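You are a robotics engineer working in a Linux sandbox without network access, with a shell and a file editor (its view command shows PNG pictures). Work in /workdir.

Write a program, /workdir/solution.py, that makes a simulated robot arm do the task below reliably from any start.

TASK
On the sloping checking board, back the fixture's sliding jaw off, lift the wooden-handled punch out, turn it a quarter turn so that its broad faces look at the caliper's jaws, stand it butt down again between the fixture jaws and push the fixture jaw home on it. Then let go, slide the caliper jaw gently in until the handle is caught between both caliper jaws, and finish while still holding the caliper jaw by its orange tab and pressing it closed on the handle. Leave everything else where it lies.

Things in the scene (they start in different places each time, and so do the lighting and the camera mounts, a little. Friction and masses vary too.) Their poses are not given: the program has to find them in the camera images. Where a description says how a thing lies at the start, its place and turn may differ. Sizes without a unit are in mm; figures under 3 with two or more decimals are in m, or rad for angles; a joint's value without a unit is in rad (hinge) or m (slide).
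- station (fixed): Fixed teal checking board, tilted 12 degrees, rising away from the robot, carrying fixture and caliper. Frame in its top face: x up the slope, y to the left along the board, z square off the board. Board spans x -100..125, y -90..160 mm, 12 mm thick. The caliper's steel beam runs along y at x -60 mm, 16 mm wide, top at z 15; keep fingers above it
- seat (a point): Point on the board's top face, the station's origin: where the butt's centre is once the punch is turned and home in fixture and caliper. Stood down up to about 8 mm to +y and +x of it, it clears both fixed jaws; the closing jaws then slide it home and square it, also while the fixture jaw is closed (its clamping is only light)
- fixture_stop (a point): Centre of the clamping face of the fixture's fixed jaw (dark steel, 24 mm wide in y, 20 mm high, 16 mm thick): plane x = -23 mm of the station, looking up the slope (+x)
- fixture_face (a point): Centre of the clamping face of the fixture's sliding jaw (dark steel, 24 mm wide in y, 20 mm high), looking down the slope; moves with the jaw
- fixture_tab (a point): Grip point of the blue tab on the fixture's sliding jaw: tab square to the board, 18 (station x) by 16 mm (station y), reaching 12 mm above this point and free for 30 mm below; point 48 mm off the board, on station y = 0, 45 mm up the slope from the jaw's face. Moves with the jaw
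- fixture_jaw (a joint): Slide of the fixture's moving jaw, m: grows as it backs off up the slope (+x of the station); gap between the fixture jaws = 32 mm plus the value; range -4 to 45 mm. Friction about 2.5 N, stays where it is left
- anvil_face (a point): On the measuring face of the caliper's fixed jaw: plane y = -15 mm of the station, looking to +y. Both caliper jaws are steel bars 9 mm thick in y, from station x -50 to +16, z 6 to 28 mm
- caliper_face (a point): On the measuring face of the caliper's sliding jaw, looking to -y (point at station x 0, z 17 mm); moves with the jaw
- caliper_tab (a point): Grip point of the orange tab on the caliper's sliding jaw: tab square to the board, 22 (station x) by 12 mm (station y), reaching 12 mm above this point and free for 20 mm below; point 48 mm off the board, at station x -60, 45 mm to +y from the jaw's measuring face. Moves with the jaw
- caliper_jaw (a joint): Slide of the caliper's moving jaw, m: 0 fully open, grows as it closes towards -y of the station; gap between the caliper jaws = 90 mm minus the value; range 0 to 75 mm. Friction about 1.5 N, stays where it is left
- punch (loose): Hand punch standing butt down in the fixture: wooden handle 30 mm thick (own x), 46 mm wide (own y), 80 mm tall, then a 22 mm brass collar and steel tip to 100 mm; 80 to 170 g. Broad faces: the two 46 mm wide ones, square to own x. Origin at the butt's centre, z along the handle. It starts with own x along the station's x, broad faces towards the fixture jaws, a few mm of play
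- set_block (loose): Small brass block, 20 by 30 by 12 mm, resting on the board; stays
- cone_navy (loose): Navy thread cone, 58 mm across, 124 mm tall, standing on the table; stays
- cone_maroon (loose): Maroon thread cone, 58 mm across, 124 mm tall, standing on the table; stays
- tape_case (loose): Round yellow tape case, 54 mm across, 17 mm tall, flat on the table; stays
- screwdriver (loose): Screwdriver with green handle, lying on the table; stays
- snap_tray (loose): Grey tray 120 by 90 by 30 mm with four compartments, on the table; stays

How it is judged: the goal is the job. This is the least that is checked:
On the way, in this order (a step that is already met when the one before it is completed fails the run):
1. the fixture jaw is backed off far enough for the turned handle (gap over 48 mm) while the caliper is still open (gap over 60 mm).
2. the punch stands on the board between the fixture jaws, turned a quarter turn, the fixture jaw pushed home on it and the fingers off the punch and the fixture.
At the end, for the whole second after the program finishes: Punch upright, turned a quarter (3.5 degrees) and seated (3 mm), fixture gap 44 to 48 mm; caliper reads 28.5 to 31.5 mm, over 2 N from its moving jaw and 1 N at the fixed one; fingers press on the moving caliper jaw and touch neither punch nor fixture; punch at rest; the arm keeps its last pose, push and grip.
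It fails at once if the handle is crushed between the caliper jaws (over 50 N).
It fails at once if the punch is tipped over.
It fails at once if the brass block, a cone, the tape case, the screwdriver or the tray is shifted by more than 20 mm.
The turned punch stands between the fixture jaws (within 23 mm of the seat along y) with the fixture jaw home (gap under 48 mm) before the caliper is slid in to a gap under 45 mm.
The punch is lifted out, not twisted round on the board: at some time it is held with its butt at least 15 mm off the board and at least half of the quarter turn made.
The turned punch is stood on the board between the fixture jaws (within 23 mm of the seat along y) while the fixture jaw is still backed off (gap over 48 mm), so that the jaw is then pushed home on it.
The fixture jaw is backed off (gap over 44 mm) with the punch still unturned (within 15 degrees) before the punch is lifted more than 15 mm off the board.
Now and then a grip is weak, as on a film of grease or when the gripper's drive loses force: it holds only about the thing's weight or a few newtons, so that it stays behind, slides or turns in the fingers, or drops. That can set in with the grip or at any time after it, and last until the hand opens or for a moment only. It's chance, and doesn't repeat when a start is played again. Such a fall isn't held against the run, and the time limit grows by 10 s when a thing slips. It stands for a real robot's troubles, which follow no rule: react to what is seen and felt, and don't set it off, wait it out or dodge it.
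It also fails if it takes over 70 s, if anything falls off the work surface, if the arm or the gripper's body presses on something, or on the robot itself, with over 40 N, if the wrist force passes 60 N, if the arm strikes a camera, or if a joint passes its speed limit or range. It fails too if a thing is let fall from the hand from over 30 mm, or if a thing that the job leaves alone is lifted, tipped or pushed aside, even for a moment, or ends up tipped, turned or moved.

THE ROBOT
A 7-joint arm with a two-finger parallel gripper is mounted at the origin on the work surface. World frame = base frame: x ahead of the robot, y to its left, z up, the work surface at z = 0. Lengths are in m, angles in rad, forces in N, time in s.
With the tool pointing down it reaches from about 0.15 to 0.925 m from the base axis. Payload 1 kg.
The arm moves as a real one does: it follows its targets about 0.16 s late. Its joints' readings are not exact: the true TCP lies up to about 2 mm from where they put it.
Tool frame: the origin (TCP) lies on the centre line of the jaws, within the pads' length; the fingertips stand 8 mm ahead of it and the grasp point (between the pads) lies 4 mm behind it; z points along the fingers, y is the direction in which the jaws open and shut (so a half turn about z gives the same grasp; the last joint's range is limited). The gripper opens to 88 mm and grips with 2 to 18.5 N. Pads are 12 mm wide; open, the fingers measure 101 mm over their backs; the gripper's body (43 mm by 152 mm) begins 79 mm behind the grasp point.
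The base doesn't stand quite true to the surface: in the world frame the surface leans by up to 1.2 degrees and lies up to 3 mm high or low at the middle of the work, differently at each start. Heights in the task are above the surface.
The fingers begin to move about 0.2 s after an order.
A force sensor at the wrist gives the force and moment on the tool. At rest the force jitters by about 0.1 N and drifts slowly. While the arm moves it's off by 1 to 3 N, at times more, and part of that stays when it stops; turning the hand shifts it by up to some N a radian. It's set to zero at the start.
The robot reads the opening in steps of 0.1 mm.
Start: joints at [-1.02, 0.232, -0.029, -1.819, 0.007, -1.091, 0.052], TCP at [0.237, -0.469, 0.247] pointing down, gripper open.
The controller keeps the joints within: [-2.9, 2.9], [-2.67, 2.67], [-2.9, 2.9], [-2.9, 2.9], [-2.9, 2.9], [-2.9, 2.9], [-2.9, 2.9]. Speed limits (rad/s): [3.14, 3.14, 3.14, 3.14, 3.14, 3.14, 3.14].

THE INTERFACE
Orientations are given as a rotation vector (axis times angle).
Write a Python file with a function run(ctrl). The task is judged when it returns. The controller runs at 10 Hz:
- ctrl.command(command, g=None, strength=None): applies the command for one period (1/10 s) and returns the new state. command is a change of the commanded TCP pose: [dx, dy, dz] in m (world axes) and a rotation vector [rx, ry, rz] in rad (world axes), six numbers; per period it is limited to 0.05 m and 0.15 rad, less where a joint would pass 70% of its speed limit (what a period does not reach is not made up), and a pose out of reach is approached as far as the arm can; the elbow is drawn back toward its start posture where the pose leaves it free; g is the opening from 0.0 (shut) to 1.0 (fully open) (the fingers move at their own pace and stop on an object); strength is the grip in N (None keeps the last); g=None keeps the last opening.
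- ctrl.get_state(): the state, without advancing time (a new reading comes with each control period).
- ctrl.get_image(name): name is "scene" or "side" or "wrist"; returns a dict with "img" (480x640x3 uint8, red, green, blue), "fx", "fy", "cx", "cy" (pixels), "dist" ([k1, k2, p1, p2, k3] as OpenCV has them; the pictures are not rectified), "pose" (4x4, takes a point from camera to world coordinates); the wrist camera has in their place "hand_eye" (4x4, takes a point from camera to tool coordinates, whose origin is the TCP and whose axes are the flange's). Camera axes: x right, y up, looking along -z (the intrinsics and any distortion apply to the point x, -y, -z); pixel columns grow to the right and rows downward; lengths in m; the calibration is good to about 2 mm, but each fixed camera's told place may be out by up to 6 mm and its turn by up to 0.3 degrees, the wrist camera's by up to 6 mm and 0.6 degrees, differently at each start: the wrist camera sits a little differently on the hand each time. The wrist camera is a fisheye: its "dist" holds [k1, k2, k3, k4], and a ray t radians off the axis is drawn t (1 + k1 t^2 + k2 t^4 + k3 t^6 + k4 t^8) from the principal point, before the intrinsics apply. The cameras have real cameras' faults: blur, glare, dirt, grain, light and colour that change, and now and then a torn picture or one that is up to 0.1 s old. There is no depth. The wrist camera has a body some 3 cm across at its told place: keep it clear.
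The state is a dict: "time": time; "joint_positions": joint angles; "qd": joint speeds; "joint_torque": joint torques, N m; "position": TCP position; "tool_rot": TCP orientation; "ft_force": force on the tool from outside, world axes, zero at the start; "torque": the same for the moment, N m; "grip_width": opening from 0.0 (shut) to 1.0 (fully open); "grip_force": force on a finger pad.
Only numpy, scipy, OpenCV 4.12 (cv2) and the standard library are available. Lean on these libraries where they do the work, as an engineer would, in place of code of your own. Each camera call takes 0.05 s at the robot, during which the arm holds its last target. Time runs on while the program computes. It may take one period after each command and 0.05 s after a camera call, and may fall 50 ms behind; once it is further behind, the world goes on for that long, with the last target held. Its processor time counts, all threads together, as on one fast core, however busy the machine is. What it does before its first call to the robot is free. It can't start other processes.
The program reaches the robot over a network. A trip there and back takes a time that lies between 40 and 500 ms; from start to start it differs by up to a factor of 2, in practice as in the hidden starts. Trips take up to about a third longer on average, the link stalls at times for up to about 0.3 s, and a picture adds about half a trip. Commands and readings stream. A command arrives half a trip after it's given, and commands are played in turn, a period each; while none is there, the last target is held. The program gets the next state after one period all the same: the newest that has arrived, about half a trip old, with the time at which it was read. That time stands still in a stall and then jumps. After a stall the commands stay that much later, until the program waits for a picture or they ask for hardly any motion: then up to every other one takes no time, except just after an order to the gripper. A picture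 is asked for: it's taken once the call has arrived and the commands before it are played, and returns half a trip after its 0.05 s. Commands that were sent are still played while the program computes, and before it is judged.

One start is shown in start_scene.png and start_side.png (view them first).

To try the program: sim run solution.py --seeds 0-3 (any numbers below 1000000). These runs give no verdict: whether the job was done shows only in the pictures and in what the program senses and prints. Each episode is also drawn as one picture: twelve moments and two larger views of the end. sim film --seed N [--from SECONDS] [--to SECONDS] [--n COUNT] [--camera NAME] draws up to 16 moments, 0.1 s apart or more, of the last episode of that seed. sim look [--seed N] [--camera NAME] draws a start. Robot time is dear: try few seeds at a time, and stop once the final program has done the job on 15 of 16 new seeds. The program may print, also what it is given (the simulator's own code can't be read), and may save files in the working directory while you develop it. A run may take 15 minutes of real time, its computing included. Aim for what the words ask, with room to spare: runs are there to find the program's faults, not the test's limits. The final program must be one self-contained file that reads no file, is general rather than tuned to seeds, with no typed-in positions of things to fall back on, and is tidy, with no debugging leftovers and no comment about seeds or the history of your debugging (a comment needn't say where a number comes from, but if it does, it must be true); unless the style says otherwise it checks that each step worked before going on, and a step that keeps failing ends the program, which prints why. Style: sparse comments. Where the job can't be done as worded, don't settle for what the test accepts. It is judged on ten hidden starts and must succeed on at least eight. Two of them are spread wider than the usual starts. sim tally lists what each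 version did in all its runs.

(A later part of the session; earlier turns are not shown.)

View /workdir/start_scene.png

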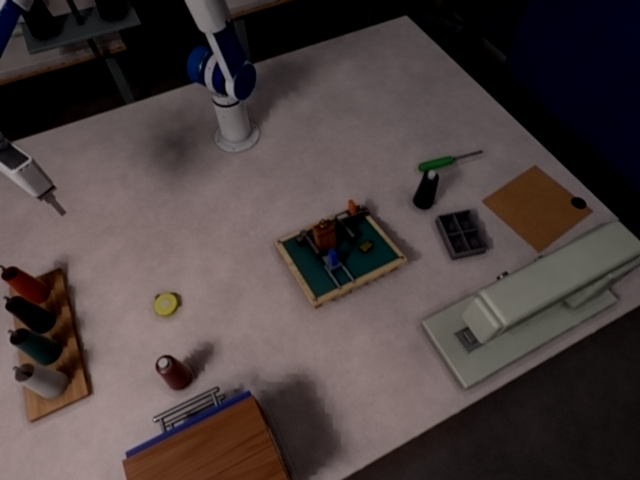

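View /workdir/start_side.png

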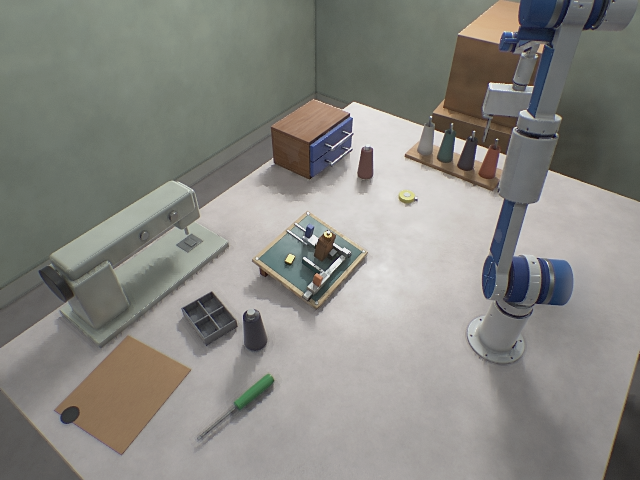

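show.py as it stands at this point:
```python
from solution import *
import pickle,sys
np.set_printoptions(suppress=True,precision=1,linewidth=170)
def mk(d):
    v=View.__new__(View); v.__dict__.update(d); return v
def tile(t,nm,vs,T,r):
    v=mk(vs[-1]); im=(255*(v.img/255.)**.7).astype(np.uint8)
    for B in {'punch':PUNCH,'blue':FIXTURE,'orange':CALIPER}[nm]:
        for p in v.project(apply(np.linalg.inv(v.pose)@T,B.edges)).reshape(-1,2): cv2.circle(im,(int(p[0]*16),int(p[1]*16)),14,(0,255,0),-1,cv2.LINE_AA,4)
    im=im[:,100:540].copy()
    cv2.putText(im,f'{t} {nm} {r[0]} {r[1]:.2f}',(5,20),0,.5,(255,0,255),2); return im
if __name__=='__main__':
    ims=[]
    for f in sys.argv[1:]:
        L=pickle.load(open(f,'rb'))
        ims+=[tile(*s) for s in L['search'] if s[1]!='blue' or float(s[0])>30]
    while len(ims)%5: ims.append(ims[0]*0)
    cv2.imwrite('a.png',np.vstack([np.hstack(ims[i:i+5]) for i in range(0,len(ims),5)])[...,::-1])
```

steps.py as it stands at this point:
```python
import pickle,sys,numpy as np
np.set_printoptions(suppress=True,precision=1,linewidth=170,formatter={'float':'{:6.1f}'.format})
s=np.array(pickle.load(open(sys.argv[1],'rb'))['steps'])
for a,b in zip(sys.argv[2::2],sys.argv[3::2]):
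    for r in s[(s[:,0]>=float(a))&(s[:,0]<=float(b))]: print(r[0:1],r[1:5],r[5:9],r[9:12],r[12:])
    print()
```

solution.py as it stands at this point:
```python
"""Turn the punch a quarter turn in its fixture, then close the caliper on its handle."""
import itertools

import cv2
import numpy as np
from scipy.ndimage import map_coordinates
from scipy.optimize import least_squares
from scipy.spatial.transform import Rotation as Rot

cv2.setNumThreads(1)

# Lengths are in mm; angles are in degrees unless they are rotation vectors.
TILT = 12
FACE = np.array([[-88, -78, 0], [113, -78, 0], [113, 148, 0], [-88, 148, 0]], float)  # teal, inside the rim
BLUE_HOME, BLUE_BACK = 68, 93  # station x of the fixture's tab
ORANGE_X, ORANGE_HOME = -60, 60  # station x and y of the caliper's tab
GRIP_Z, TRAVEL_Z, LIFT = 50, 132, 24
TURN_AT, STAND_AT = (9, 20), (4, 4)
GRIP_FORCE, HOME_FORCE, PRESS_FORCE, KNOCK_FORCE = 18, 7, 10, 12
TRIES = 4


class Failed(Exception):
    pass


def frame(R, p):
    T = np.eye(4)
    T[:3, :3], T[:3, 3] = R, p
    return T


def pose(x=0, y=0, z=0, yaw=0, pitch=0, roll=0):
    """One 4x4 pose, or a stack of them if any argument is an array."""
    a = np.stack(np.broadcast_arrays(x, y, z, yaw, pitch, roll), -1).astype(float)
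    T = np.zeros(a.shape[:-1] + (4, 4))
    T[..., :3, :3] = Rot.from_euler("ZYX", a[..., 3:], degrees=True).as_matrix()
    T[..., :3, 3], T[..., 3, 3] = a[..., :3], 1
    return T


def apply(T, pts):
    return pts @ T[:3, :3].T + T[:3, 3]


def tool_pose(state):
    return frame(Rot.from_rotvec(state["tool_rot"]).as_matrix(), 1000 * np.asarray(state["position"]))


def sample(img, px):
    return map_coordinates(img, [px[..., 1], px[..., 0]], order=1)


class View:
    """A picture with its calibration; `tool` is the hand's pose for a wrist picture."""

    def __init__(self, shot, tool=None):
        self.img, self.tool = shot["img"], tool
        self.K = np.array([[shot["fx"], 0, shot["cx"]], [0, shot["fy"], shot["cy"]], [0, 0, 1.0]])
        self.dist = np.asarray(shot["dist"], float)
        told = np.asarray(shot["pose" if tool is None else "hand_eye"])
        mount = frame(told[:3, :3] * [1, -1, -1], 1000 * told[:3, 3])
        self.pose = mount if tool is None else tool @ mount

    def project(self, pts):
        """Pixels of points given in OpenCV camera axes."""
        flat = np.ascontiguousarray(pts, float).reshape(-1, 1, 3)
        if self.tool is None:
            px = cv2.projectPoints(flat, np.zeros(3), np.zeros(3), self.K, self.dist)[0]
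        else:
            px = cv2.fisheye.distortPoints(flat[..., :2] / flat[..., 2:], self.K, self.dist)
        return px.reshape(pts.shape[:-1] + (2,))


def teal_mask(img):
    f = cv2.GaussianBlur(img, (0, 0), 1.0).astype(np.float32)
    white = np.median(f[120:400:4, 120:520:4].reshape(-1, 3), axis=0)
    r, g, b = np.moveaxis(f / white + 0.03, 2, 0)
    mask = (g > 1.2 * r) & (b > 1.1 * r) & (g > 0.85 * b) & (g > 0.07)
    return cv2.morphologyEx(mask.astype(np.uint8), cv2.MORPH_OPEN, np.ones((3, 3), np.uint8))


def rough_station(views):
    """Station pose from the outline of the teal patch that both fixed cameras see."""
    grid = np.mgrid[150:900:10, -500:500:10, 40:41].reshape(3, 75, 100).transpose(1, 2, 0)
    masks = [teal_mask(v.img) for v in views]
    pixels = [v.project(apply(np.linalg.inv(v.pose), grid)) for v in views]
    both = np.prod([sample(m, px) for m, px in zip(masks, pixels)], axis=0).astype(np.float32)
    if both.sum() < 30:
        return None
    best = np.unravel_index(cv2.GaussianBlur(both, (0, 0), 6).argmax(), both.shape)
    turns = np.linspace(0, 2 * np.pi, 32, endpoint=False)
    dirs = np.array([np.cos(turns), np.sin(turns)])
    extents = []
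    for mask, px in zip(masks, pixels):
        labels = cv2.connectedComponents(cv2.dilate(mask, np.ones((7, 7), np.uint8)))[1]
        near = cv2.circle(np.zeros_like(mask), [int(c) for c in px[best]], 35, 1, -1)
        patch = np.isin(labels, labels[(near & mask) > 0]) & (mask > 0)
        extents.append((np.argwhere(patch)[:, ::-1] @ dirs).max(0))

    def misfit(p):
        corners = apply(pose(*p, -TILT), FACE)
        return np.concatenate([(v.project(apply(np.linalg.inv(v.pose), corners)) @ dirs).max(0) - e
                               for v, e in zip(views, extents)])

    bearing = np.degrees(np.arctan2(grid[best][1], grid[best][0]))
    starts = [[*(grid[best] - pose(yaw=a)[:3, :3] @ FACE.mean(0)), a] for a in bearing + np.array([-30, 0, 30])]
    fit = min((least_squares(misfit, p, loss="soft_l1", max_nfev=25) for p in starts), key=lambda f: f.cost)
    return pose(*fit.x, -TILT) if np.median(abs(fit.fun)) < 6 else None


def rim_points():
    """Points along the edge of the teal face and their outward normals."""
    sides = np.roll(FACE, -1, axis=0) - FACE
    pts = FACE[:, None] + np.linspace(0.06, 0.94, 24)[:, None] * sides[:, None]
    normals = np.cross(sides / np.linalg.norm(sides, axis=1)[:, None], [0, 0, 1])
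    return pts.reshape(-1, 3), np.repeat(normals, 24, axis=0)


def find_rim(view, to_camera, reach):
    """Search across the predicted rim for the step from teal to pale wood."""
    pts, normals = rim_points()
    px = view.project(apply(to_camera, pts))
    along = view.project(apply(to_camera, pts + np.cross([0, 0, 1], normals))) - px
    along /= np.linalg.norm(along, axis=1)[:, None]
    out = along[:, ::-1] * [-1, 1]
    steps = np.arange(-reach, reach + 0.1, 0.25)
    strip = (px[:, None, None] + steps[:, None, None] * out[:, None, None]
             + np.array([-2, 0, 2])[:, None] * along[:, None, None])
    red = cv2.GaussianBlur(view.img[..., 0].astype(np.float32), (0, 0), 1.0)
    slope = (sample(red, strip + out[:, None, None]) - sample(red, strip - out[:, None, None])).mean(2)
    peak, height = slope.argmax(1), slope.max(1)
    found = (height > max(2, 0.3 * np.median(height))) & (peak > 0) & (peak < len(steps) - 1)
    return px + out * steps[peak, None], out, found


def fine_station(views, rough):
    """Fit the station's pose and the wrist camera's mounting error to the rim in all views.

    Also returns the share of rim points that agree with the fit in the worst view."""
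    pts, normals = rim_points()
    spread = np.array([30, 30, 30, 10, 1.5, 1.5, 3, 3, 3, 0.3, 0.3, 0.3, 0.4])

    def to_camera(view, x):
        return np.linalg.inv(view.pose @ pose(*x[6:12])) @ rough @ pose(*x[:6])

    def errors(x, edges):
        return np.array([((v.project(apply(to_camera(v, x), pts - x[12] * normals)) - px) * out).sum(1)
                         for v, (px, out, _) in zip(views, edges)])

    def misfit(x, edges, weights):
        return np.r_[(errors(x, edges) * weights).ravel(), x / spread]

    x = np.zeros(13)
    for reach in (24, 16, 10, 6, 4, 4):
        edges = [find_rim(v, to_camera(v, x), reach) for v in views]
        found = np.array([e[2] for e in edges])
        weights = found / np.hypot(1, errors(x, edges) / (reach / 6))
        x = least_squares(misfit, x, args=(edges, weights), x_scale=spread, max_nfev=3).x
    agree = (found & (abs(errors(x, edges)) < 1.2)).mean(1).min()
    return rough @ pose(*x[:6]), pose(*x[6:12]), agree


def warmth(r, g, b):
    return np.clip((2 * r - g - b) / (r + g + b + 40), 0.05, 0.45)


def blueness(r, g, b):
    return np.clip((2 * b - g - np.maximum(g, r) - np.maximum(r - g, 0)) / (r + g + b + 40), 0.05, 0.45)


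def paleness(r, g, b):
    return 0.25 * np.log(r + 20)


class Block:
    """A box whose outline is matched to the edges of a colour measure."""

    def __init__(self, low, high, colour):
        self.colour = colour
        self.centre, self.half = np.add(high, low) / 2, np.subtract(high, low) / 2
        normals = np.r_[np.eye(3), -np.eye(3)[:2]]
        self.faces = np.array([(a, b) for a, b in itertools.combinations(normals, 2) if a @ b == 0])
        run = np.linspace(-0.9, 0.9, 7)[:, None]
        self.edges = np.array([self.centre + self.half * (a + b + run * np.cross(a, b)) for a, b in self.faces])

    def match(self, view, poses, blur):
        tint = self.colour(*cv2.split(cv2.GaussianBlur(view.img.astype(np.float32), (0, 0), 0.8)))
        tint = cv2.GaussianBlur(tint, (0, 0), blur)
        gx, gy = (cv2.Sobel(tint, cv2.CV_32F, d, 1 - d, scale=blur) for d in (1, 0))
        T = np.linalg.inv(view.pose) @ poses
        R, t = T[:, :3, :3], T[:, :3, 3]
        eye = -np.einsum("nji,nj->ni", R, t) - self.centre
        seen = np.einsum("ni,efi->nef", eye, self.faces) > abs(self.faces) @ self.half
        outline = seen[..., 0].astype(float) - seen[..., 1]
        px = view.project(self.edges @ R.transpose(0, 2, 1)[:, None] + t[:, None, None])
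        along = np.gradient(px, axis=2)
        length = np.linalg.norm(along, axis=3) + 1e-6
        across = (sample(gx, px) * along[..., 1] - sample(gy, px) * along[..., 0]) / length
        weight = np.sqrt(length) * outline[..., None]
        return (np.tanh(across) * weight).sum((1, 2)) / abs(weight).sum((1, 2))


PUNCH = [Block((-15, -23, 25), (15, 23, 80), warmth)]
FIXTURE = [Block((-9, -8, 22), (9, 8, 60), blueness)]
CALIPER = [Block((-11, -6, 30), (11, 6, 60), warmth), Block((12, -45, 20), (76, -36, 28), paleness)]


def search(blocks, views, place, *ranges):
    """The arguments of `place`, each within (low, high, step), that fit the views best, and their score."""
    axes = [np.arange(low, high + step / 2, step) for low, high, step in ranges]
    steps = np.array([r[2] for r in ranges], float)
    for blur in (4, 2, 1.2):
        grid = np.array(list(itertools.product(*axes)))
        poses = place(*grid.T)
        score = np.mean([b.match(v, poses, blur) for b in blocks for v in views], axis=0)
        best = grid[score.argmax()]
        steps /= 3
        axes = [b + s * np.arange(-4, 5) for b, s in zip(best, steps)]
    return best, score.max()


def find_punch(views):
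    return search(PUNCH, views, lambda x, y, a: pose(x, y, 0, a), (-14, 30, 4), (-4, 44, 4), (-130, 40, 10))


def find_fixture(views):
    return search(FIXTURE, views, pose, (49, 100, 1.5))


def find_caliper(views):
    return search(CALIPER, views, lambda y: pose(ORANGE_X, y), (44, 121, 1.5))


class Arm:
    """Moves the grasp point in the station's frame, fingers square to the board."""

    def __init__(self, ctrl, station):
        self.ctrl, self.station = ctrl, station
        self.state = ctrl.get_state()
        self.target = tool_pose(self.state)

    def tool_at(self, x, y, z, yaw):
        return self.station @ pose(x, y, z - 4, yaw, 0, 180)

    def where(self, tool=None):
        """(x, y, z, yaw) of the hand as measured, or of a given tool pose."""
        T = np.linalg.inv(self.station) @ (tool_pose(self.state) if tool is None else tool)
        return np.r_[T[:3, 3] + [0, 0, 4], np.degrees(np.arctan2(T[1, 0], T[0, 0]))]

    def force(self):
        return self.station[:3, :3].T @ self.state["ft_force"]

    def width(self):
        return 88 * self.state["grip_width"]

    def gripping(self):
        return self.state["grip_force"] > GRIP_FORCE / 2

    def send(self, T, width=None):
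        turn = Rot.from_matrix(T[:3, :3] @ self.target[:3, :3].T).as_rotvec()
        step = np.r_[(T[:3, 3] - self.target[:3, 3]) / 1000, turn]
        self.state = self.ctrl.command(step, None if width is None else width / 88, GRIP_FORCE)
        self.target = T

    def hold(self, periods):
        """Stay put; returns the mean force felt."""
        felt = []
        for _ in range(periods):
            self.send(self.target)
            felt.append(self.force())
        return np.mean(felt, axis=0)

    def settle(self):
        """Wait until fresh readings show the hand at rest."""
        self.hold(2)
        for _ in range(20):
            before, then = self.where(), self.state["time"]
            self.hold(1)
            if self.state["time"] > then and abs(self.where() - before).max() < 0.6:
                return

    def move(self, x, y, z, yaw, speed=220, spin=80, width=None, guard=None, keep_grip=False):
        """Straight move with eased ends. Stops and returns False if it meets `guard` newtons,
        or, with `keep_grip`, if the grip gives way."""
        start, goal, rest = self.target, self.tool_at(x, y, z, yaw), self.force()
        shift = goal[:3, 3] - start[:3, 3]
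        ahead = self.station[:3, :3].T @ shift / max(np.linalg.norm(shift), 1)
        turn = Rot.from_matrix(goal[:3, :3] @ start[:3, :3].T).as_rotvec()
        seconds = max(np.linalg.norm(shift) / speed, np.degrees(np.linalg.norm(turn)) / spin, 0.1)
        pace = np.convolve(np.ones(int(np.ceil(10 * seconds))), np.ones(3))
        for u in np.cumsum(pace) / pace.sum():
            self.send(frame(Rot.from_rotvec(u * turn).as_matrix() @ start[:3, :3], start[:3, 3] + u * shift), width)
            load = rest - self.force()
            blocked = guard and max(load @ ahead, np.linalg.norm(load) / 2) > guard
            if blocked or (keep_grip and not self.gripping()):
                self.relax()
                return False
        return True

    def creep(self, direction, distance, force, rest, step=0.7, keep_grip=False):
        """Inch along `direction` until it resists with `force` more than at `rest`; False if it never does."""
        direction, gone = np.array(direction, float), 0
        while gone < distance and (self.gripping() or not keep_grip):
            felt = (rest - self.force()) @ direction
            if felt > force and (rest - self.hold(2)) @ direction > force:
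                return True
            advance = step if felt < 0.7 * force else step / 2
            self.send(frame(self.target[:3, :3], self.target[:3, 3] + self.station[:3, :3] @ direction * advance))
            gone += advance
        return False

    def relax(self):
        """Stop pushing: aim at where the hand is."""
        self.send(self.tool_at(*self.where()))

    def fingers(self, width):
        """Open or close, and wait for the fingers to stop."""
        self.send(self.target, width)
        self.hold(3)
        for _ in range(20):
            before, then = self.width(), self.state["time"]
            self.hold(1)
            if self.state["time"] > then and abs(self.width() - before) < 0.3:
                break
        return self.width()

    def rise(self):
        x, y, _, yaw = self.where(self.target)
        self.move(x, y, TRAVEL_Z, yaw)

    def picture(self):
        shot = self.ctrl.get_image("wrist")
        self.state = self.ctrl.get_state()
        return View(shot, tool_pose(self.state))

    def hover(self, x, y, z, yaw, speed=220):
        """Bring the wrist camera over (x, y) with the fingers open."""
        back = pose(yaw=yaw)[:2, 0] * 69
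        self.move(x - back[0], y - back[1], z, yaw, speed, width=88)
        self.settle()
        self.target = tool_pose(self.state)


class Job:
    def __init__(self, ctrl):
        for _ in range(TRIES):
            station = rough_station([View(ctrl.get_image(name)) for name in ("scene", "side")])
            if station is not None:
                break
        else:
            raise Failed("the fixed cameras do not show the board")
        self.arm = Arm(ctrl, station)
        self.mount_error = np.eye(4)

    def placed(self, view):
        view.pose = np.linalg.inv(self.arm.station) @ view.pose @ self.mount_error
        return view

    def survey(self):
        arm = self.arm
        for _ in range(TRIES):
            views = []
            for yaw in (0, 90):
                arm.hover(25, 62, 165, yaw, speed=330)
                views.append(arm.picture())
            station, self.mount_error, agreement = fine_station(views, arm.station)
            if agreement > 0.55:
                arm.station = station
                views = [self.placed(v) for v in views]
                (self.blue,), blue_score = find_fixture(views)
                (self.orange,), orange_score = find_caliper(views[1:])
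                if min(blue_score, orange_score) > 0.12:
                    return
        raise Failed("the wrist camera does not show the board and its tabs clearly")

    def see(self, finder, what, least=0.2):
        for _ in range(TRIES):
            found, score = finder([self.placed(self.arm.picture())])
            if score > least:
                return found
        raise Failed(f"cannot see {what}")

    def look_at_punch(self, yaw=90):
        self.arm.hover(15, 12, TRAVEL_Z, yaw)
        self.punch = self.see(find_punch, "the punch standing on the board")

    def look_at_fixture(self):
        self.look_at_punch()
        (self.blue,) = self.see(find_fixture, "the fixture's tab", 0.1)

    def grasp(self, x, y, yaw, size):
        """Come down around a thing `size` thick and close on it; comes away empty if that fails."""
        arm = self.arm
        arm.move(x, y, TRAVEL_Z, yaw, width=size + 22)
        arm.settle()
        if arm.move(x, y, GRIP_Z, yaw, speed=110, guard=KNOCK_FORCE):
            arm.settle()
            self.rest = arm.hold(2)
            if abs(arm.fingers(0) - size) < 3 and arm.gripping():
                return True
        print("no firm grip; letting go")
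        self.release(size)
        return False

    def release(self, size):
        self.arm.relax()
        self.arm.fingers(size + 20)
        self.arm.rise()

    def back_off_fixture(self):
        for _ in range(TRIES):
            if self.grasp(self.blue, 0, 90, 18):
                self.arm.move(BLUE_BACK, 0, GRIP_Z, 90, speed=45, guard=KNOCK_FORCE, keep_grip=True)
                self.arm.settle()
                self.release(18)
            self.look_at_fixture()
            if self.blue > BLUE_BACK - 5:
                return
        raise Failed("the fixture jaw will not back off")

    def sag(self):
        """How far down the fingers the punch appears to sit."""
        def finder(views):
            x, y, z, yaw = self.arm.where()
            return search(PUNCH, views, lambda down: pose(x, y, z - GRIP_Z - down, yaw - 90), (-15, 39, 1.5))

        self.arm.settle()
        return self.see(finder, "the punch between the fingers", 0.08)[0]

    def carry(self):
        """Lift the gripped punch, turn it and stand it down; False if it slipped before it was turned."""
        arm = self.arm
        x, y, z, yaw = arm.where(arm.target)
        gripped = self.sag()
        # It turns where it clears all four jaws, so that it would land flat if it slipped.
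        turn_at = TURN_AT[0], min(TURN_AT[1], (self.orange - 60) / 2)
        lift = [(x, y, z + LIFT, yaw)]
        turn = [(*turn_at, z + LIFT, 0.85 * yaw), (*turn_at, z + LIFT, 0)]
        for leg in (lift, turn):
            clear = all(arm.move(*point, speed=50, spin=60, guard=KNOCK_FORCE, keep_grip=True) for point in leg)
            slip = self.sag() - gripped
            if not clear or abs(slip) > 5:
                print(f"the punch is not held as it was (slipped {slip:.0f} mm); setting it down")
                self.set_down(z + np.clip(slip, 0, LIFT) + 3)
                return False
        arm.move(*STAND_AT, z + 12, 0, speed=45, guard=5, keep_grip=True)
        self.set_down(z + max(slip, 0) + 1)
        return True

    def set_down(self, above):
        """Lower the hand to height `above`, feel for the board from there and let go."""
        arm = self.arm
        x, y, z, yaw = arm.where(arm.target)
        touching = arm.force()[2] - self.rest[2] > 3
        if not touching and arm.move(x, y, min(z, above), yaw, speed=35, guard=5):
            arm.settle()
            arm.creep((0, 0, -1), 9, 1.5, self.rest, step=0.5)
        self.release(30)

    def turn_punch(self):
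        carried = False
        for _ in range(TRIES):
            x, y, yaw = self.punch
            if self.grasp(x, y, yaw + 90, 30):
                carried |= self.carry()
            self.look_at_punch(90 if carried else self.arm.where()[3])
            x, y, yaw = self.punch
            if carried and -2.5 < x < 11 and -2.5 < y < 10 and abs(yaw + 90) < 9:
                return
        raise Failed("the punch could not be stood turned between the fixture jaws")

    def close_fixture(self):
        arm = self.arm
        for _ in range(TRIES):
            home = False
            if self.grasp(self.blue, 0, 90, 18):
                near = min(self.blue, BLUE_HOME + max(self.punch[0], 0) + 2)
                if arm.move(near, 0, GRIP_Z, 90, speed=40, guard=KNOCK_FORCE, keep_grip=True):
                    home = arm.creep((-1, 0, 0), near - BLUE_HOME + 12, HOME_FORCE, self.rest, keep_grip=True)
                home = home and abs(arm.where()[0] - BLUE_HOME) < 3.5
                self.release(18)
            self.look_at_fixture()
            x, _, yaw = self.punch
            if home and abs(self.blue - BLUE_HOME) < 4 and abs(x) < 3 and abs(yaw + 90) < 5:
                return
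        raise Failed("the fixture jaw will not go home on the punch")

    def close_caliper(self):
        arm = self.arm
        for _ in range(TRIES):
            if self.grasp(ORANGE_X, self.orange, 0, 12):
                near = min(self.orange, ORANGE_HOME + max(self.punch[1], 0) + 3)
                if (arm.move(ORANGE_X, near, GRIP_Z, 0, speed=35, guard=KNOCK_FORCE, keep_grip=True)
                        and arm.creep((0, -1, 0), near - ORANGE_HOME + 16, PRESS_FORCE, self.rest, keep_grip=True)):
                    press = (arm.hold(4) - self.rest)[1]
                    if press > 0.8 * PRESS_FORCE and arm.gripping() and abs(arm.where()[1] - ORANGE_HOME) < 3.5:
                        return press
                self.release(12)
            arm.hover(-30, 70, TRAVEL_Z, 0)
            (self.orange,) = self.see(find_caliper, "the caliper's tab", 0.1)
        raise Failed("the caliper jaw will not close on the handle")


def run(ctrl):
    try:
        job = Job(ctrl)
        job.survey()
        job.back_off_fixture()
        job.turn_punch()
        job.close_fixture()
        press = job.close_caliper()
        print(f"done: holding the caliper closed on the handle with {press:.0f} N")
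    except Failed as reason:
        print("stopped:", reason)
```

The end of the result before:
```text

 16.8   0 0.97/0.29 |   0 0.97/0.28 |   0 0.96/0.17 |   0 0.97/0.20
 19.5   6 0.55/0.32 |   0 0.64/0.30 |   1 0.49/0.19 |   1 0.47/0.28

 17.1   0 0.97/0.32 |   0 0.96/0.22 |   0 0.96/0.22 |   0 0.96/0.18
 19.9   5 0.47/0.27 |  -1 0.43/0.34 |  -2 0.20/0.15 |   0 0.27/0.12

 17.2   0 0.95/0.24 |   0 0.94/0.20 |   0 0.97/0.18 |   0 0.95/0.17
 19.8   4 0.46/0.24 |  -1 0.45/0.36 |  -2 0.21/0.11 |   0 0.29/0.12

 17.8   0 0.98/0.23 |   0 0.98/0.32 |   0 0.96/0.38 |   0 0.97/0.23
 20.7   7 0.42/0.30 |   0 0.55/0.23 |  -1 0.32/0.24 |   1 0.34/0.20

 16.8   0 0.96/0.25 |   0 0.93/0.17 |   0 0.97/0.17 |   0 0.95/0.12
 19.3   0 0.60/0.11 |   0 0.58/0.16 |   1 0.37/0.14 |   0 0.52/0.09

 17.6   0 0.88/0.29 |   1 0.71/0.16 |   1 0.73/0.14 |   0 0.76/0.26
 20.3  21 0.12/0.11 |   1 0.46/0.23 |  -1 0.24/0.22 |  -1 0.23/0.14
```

```bash
cd /workdir; python3 - <<'E'
s=open('solution.py').read()
def rep(a,b):
    global s
    assert s.count(a)==1,a
    s=s.replace(a,b)
rep("(9, 20), (4, 4)","(9, 20), (5.5, 4)")
rep('''class Arm:
''','''def top_texture(view, punch, drops):
    """Normalised texture of the punch's top, had it slid down from pose `punch` by each of `drops`."""
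    r, g, b = cv2.split(cv2.GaussianBlur(view.img.astype(np.float32), (0, 0), 1.5))
    total = r + g + b + 20
    top = np.mgrid[-12:12.1:1, -14:36:0.5, 80:81].reshape(3, -1).T
    px = view.project(apply(np.linalg.inv(view.pose) @ punch, top - np.reshape(drops, (-1, 1, 1)) * [0, 0, 1]))
    patch = np.array([sample(c - cv2.GaussianBlur(c, (0, 0), 6), px)
                      for c in (np.log(total), (r - g) / total, (g - b) / total)])
    patch -= patch.mean(2, keepdims=True)
    return patch / (np.linalg.norm(patch, axis=2, keepdims=True) + 1e-9)


class Arm:
''')
i=s.index("    def sag(self"); j=s.index("    def turn_punch")
s=s[:i]+'''    def held_texture(self, drops):
        self.arm.settle()
        view = self.placed(self.arm.picture())
        x, y, z, yaw = self.arm.where()
        return top_texture(view, pose(x, y, z - GRIP_Z, yaw - 90), drops)

    def slip_since(self, gripped):
        """How far the punch has slid down the fingers; the whole lift if it cannot be recognised."""
        drops = np.arange(-12, 36)
        likeness = (self.held_texture(drops) * gripped).sum(2).mean(0)
        return drops[likeness.argmax()] if likeness.max() > 0.12 else LIFT

    def carry(self):
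        """Lift the gripped punch, turn it and stand it down; False if it slipped before it was turned."""
        arm = self.arm
        x, y, z, yaw = arm.where(arm.target)
        gripped = self.held_texture([0])
        # It turns where it clears all four jaws, so that it would land flat if it slipped.
        turn_at = TURN_AT[0], min(TURN_AT[1], (self.orange - ORANGE_HOME) / 2)
        lift = [(x, y, z + LIFT, yaw)]
        turn = [(*turn_at, z + LIFT, 0.85 * yaw), (*turn_at, z + LIFT, 0)]
        for leg in (lift, turn):
            clear = all(arm.move(*point, speed=50, spin=60, guard=KNOCK_FORCE, keep_grip=True) for point in leg)
            slip = self.slip_since(gripped)
            if not clear or abs(slip) > 5:
                print(f"the punch is not held as it was (slipped {slip} mm); setting it down")
                self.set_down(z, abs(slip) + 3, step=1.2)
                return False
        arm.move(*STAND_AT, z + 12, 0, speed=45, guard=5, keep_grip=True)
        self.set_down(z, max(slip, 0) + 1, step=0.5)
        return True

    def set_down(self, picked_z, margin, step):
        """Feel for the board from `margin` above the height at which the punch was picked, and let go."""
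        arm = self.arm
        x, y, z, yaw = arm.where(arm.target)
        z = min(z, picked_z + margin)
        touching = arm.force()[2] - self.rest[2] > 3
        if not touching and arm.move(x, y, z, yaw, speed=35, guard=5):
            arm.settle()
            arm.creep((0, 0, -1), z - picked_z + 5, 1.5, self.rest, step)
        self.release(30)

'''+s[j:]
open('solution.py','w').write(s)
d=open('dbg.py').read()
d=d.replace("_run=run","""_wrap(Job,'slip_since',lambda a,k,r:print(_t(),' slip',r,'score',round(float((_L['tex'][0]*a[1]).sum(2).mean(0).max()),2),'dFz',round(a[0].arm.force()[2]-a[0].rest[2],2)))
_wrap(_G,'top_texture',lambda a,k,r:(_L.__setitem__('tex',[r]),_L['pics'].append((_t(),dict(a[0].__dict__),a[1]))))
_run=run""")
open('dbg.py','w').write(d)
E
cat > inj.py <<'E'

class _Weak:
    # emulates a slippery grip: fingers stand 0.6 mm off the punch while the pad force still reads full
    def __init__(s,c,mode): s.c,s.mode,s.on,s.done,s.t0=c,mode,False,False,None
    def get_image(s,n): return s.c.get_image(n)
    def fake(s,st):
        st=dict(st)
        if s.on and s.mode!='drive': st['grip_force']=18.0
        return st
    def get_state(s): return s.fake(s.c.get_state())
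    def command(s,d,g=None,strength=None):
        st=s.c.get_state()
        if s.t0 is None and abs(st['grip_width']*88-30)<1 and st['grip_force']>10: s.t0=st['time']
        if s.on and g is not None and g>.4: s.on=False
        if s.t0 and not s.done and st['time']-s.t0>{'start':0.3,'shift':1.7,'turn':3.0,'drive':1.9,'late':4.9}[s.mode]:
            s.on=s.done=True; g=30.6/88; print(_t(),'INJECT',s.mode)
        return s.fake(s.c.command(d,g,strength))
_run2=run
def run(ctrl):
    k=int(open('inj_count').read()); open('inj_count','w').write(str(k+1))
    _run2(_Weak(ctrl,MODE))
E
sed -i '/inj_count/d' inj.py
for m in start:5 turn:6 shift:7; do (cat solution.py dbg.py inj.py; echo "MODE='${m%:*}'") > dev_${m%:*}.py; sim run dev_${m%:*}.py --seeds ${m#*:}; done
```

```text
seed 5: ran (52.85 s, 0.36 s of it while the program computed)
  peaks (forces smoothed over 0.04 s; joint_speed as a share of its limit): {'wrist_N': 17.09, 'joint_speed': 0.49}
  printed:
      5.2 station [611.  -13.   29.3] [ -8.  -11.6   1.2] cam [-1.6  2.4  0.7] agree 0.92
      5.2  see blue [57.3] 0.52
      5.2  see orange [110.] 0.42
      8.3 grasp [57.3  0.  90.  18. ] True F [-0.6  0.1  1. ] w 17.9 18.0
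     12.3  see punch [-7.8 14.7 -1.1] 0.62
     12.5  see blue [92.7] 0.53
     15.7 grasp [-7.8 14.7 88.9 30. ] True F [ 1.8 -0.3 -1.6] w 29.9 17.9
     16.2 INJECT start
     17.3  slip 8 score 0.46 dFz -0.67
    the punch is not held as it was (slipped 8 mm); setting it down
     17.8  GUARD (np.float64(-7.777777777777715), np.float64(14.666666666666629), np.float64(61.0), np.float64(88.88888888888889)) [-5.5 15.3 72.1 88.9] [-3.4  0.6 18.4]
     20.3  see punch [-7.8 14.7  0. ] 0.61
     23.5 grasp [-7.8 14.7 90.  30. ] True F [ 1.1 -0.2 -0.9] w 29.8 17.9
     25.1  slip 0 score 0.96 dFz -0.78
     27.9  slip 0 score 0.21 dFz -0.92
     30.3  creep (0, 0, -1) True at [ 6.2  3.6 49.7 -0. ] F [-2.4  0.4  7.5] w 29.8
     33.6  see punch [  4.2   4.  -88.9] 0.61
     37.2 grasp [92.7  0.  90.  18. ] True F [-0.   0.  -0.2] w 17.9 18.0
     39.6  creep (-1, 0, 0) True at [68.8 -0.3 49.7 90.1] F [10.4 -0.8 -8.6] w 17.9
     42.4  see punch [  0.2   4.  -90. ] 0.63
     42.5  see blue [70.2] 0.47
     46.7 grasp [-60. 110.   0.  12.] True F [ 0.4 -0.6 -0.5] w 11.9 18.0
     51.0  creep (0, -1, 0) True at [-60.5  59.4  50.1   0.4] F [-0.5 10.9  0.3] w 11.9
    done: holding the caliper closed on the handle with 11 N
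     51.4 data/run_219897394.pkl
seed 5 drawn, picture: /workdir/pics/film_15_5.png
1 run
seed 6: ran (58.54 s, 0.49 s of it while the program computed)
  peaks (forces smoothed over 0.04 s; joint_speed as a share of its limit): {'wrist_N': 18.07, 'joint_speed': 0.56}
  printed:
      5.3 station [496.7  21.5  40.1] [ -4.3 -10.8   0.6] cam [-1.1 -1.6 -0.3] agree 0.92
      5.4  see blue [58.7] 0.48
      5.4  see orange [112.2] 0.36
      8.4 grasp [58.7  0.  90.  18. ] True F [-1.3  0.2  0.6] w 17.9 18.0
     12.7  see punch [-6.4 17.8 -1.1] 0.5
     12.8  see blue [94.] 0.42
     16.6 grasp [-6.4 17.8 88.9 30. ] True F [-0.4 -0.1  0.3] w 29.8 18.0
     18.4  slip 0 score 0.89 dFz -0.87
     19.6 INJECT turn
     21.2  slip 11 score 0.16 dFz 0.54
    the punch is not held as it was (slipped 11 mm); setting it down
     25.8  creep (0, 0, -1) False at [ 8.4 19.5 46.  -0. ] F [0.4 0.6 1.3] w 30.7
     28.5  see punch [  0.2  19.1 -86.7] 0.44
     31.6 grasp [ 0.2 19.1  3.3 30. ] True F [-0.6 -0.3  0.7] w 29.8 18.0
     33.2  slip 0 score 0.88 dFz -1.15
     34.3  slip 0 score 0.86 dFz -1.07
     36.5  creep (0, 0, -1) True at [ 5.1  4.4 50.1  0. ] F [-3.7  0.3  9.6] w 29.8
     39.9  see punch [  6.    5.3 -91.1] 0.52
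     43.2 grasp [94.  0. 90. 18.] True F [-1.1  0.2  0.8] w 17.9 18.0
     45.9  creep (-1, 0, 0) True at [68.1 -0.4 49.7 90.1] F [  9.4  -0.7 -13.5] w 17.9
     48.5  see punch [  0.7   5.3 -90. ] 0.49
     48.7  see blue [70.2] 0.38
     52.7 grasp [-60.  112.2   0.   12. ] True F [ 0.5 -0.9  0.4] w 11.9 18.0
     56.8  creep (0, -1, 0) True at [-60.7  60.3  50.2   0.5] F [-4.4 11.1  9.6] w 11.9
    done: holding the caliper closed on the handle with 11 N
     57.2 data/run_219946289.pkl
seed 6 drawn, picture: /workdir/pics/film_16_6.png
1 run
seed 7: ran (55.76 s, 0.43 s of it while the program computed)
  peaks (forces smoothed over 0.04 s; joint_speed as a share of its limit): {'wrist_N': 16.59, 'joint_speed': 0.59}
  printed:
      4.9 station [465.9 -42.6  34.2] [ -9.5 -12.    1. ] cam [ 2.  -1.8 -0.4] agree 0.79
      4.9  see blue [56.5] 0.38
      4.9  see orange [120.8] 0.43
      8.1 grasp [56.5  0.  90.  18. ] True F [-1.4  0.2  1. ] w 17.9 18.0
     12.4  see punch [-7.3 19.1 -1.1] 0.29
     12.5  see blue [92.8] 0.43
     15.8 grasp [-7.3 19.1 88.9 30. ] True F [-1.   0.2  0.2] w 29.8 17.9
     17.4  slip 0 score 0.96 dFz -1.45
     17.4 INJECT shift
     20.1  slip 26 score 0.55 dFz 0.17
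    the punch is not held as it was (slipped 26 mm); setting it down
     23.2  creep (0, 0, -1) False at [ 8.6 19.9 46.4  0. ] F [-0.2  0.4  0.8] w 30.7
     25.6  see punch [  9.1  20.  -88.9] 0.26
     28.8 grasp [ 9.1 20.   1.1 30. ] True F [-0.1 -0.1  1.1] w 29.9 17.8
     30.4  slip 0 score 0.98 dFz -1.54
     31.4  slip 0 score 0.97 dFz -1.52
     33.2  creep (0, 0, -1) True at [ 4.8  4.1 51.7  0. ] F [-3.6  0.8 10.9] w 29.8
     36.6  see punch [  2.4   6.2 -90. ] 0.31
     39.9 grasp [92.8  0.  90.  18. ] True F [ 0.1 -0.1 -0.6] w 17.9 18.0
     42.1  creep (-1, 0, 0) True at [67.9 -0.4 49.5 90.1] F [  8.2  -1.2 -13.4] w 17.9
     45.1  see punch [ -0.2   6.7 -90. ] 0.33
     45.2  see blue [69.7] 0.39
     49.3 grasp [-60.  120.8   0.   12. ] True F [ 0.7 -2.8  0.9] w 11.9 18.0
     54.0  creep (0, -1, 0) True at [-60.7  59.7  49.9   0.7] F [-6.9 11.1 10.9] w 11.9
    done: holding the caliper closed on the handle with 10 N
     54.4 data/run_219993340.pkl
seed 7 drawn, picture: /workdir/pics/film_17_7.png
1 run
```

```bash
cd /workdir; python3 - <<'E'
from show import *
ims=[]
for f in ['219897394','219946289','219993340']:
    L=pickle.load(open(f'data/run_{f}.pkl','rb'))
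    r=[]
    for t,v,T in L['pics'][:4]:
        im=(255*(v['img']/255.)**.7).astype(np.uint8)[:,100:540].copy(); cv2.putText(im,t,(5,20),0,.6,(255,0,255),2); r.append(im)
    r+=[tile(*s) for s in L['search'] if s[1]=='punch'][1:2]
    ims.append(np.hstack(r))
cv2.imwrite('a.png',np.vstack(ims)[...,::-1])
E
python3 steps.py data/run_219897394.pkl 15.8 19;python3 steps.py data/run_219993340.pkl 28 29.2 32 34
```

View /workdir/a.png

```text
[  15.9] [  -7.8   14.7   50.0   88.9] [  -7.3   14.4   50.3   88.9] [   2.1   -1.2   -0.0] [  30.0    4.5]
[  16.0] [  -7.8   14.7   50.0   88.9] [  -7.4   14.4   50.4   88.9] [   2.3   -1.4   -0.2] [  30.0    4.5]
[  16.3] [  -7.8   14.7   51.6   88.9] [  -7.5   14.4   50.5   88.9] [   3.2   -1.0    0.1] [  30.1   18.0]
[  16.4] [  -7.8   14.7   54.8   88.9] [  -7.6   14.4   50.5   88.9] [   3.8   -0.8    0.0] [  30.1   18.0]
[  16.5] [  -7.8   14.7   59.6   88.9] [  -7.8   14.2   51.2   88.9] [   5.0   -1.0   -1.9] [  30.3   18.0]
[  16.6] [  -7.8   14.7   64.4   88.9] [  -8.2   14.0   54.2   88.9] [   4.7   -0.7   -2.8] [  30.7   18.0]
[  16.7] [  -7.8   14.7   69.2   88.9] [  -8.4   14.0   59.0   88.9] [   4.0   -1.3   -1.8] [  30.7   18.0]
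[  16.8] [  -7.8   14.7   72.4   88.9] [  -8.5   14.1   63.9   88.9] [   2.8   -1.2   -0.9] [  30.7   18.0]
[  16.9] [  -7.8   14.7   74.0   88.9] [  -8.7   14.1   68.4   88.9] [   3.8   -1.3   -1.7] [  30.7   18.0]
[  17.0] [  -7.8   14.7   74.0   88.9] [ -10.2   14.0   71.4   88.8] [  -0.5   -0.5    0.9] [  30.7   18.0]
[  17.1] [  -7.8   14.7   74.0   88.9] [ -10.8   14.2   72.6   88.8] [  -0.1   -1.3   -0.5] [  30.7   18.0]
[  17.2] [  -7.8   14.7   74.0   88.9] [ -10.7   14.1   73.0   88.9] [  -0.3   -1.2   -0.6] [  30.7   18.0]
[  17.4] [  -7.8   14.7   72.9   88.9] [  -9.9   14.0   73.5   88.9] [  -0.4   -1.1   -0.7] [  30.7   18.0]
[  17.6] [  -7.8   14.7   70.8   88.9] [  -9.1   14.1   73.7   88.9] [  -0.4   -1.3   -0.3] [  30.7   18.0]
[  17.6] [  -7.8   14.7   67.5   88.9] [  -8.3   14.2   73.6   88.9] [  -1.2   -1.1    0.6] [  30.7   18.0]
[  17.8] [  -7.8   14.7   64.2   88.9] [  -7.1   14.6   72.9   88.9] [  -2.0    0.1   10.7] [  30.8   18.0]
[  17.8] [  -7.1   14.6   72.9   88.9] [  -5.5   15.3   72.1   88.9] [  -3.4    0.6   18.4] [  30.9   18.0]
[  17.9] [  -5.5   15.3   72.1   88.9] [  -6.1   15.1   69.4   88.9] [   0.1   -1.4   -0.6] [  30.7   18.0]
[  18.1] [  -5.5   15.3   72.1   88.9] [  -7.3   14.6   70.2   88.9] [   0.7   -0.6    0.3] [  30.7    0.0]
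[  18.1] [  -5.5   15.3   72.1   88.9] [  -7.2   14.5   70.9   88.9] [  -0.1   -1.5    0.0] [  30.7    0.0]
[  18.2] [  -5.5   15.3   72.1   88.9] [  -6.8   14.5   71.3   88.9] [  -0.0   -1.3   -0.4] [  33.6    0.0]
[  18.4] [  -5.5   15.3   72.1   88.9] [  -6.3   14.6   71.7   88.8] [   0.2   -0.9    0.1] [  46.7    0.0]
[  18.4] [  -5.5   15.3   72.1   88.9] [  -6.2   14.7   71.9   88.8] [  -0.0   -1.1    0.0] [  49.6    0.0]
[  18.6] [  -5.5   15.3   72.1   88.9] [  -6.1   14.8   72.0   88.8] [   0.2   -0.9   -0.3] [  50.0    0.0]
[  18.6] [  -5.5   15.3   72.1   88.9] [  -6.1   14.9   72.1   88.8] [   0.2   -1.0   -0.0] [  50.0    0.0]
[  18.8] [  -5.5   15.3   78.7   88.9] [  -6.1   14.9   72.1   88.8] [   0.1   -1.2   -0.4] [  50.0    0.0]
[  18.8] [  -5.5   15.3   92.1   88.9] [  -6.4   14.8   73.5   88.8] [   0.1   -0.9   -0.3] [  50.0    0.0]
[  18.9] [  -5.5   15.3  112.0   88.9] [  -6.7   14.8   80.6   88.8] [   0.3   -0.3   -0.9] [  50.0    0.0]

[  28.1] [   9.1   20.0   50.0    1.1] [   8.8   20.1   50.2    1.1] [  -0.6    0.1    0.5] [  52.0    0.0]
[  28.1] [   9.1   20.0   50.0    1.1] [   8.7   20.1   50.1    1.1] [  -0.5   -0.1    0.2] [  52.0    0.0]
[  28.2] [   9.1   20.0   50.0    1.1] [   8.6   20.1   50.1    1.1] [  -0.3    0.2    0.2] [  52.0    0.0]
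[  28.4] [   9.1   20.0   50.0    1.1] [   8.6   20.1   50.0    1.1] [  -0.2    0.0    0.2] [  52.0    0.0]
[  28.4] [   9.1   20.0   50.0    1.1] [   8.6   20.1   50.0    1.1] [  -0.7   -0.2    0.4] [  52.0    0.0]
[  28.6] [   9.1   20.0   50.0    1.1] [   8.6   20.1   50.0    1.1] [  -0.5   -0.0    0.3] [  44.4    0.0]
[  28.6] [   9.1   20.0   50.0    1.1] [   8.6   20.0   49.9    1.1] [  -0.6    0.0    0.6] [  29.9   17.8]
[  28.8] [   9.1   20.0   50.0    1.1] [   8.6   20.0   49.9    1.1] [  -0.6   -0.1    1.4] [  29.9   17.8]
[  28.9] [   9.1   20.0   50.0    1.1] [   8.6   20.0   49.9    1.1] [  -1.2    0.2    1.9] [  29.9   17.8]
[  28.9] [   9.1   20.0   50.0    1.1] [   8.6   20.0   49.9    1.1] [  -0.9    0.1    2.7] [  29.9   17.8]
[  29.1] [   9.1   20.0   50.0    1.1] [   8.6   20.0   49.9    1.1] [  -1.4    0.1    3.8] [  29.9   17.8]

[  32.0] [   5.7    5.1   62.8   -0.0] [   6.7    9.8   67.0   -0.0] [  -1.5   -0.1   -1.5] [  29.9   17.8]
[  32.1] [   5.5    4.0   62.0   -0.0] [   5.9    7.2   64.7   -0.0] [  -1.2    0.1   -0.5] [  29.9   17.8]
[  32.2] [   5.5    4.0   61.1   -0.0] [   5.4    5.2   63.1   -0.0] [  -0.9    0.4   -1.1] [  29.9   17.8]
[  32.3] [   5.5    4.0   59.2   -0.0] [   5.2    4.3   62.1   -0.0] [  -1.0    0.6   -0.8] [  29.8   11.3]
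[  32.4] [   5.5    4.0   56.5   -0.0] [   5.1    4.1   61.0   -0.0] [  -0.7   -0.1   -1.2] [  29.8   18.0]
[  32.5] [   5.5    4.0   53.7   -0.0] [   5.2    4.1   59.0    0.0] [  -1.4    0.5   -1.5] [  29.8   18.0]
[  32.6] [   5.5    4.0   51.9   -0.0] [   5.1    4.1   56.5    0.0] [  -1.4   -0.0   -1.3] [  29.8   18.0]
[  32.7] [   5.5    4.0   51.0   -0.0] [   4.9    4.1   54.0    0.0] [  -0.9    0.4   -1.1] [  29.8   18.0]
[  32.8] [   5.5    4.0   51.0   -0.0] [   4.9    4.1   52.2    0.0] [  -0.8   -0.1   -1.8] [  29.8   18.0]
[  32.9] [   5.5    4.0   51.0   -0.0] [   4.8    4.1   51.7    0.0] [  -3.3    0.6    8.7] [  29.8   18.0]
[  33.0] [   5.5    4.0   51.0   -0.0] [   4.8    4.1   51.7    0.0] [  -3.8    0.7    9.8] [  29.8   18.0]
[  33.1] [   5.5    4.0   51.0   -0.0] [   4.8    4.1   51.7    0.0] [  -3.7    0.9   10.6] [  29.8   18.0]
[  33.2] [   5.5    4.0   51.0   -0.0] [   4.8    4.1   51.7    0.0] [  -4.1    0.8   11.2] [  29.8   18.0]
[  33.3] [   4.8    4.1   51.7    0.0] [   4.8    4.1   51.7    0.0] [  -3.9    0.7   11.3] [  29.8   18.0]
[  33.4] [   4.8    4.1   51.7    0.0] [   4.7    4.1   51.7    0.0] [  -3.5    0.7   11.4] [  29.8   18.0]
[  33.5] [   4.8    4.1   51.7    0.0] [   4.7    4.0   51.7    0.0] [  -2.7    0.8    9.1] [  29.8   18.0]
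[  33.6] [   4.8    4.1   51.7    0.0] [   5.0    4.0   51.6    0.0] [  -0.4   -0.0   -0.0] [  32.8    0.0]
[  33.7] [   4.8    4.1   51.7    0.0] [   4.7    4.0   51.5    0.0] [  -0.7    0.1   -0.2] [  46.4    0.0]
[  33.8] [   4.8    4.1   51.7    0.0] [   4.5    3.9   51.5    0.0] [  -0.5   -0.1    0.3] [  49.6    0.0]
[  33.9] [   4.8    4.1   51.7    0.0] [   4.4    4.1   51.4    0.0] [  -0.5    0.3   -0.0] [  50.0    0.0]
```

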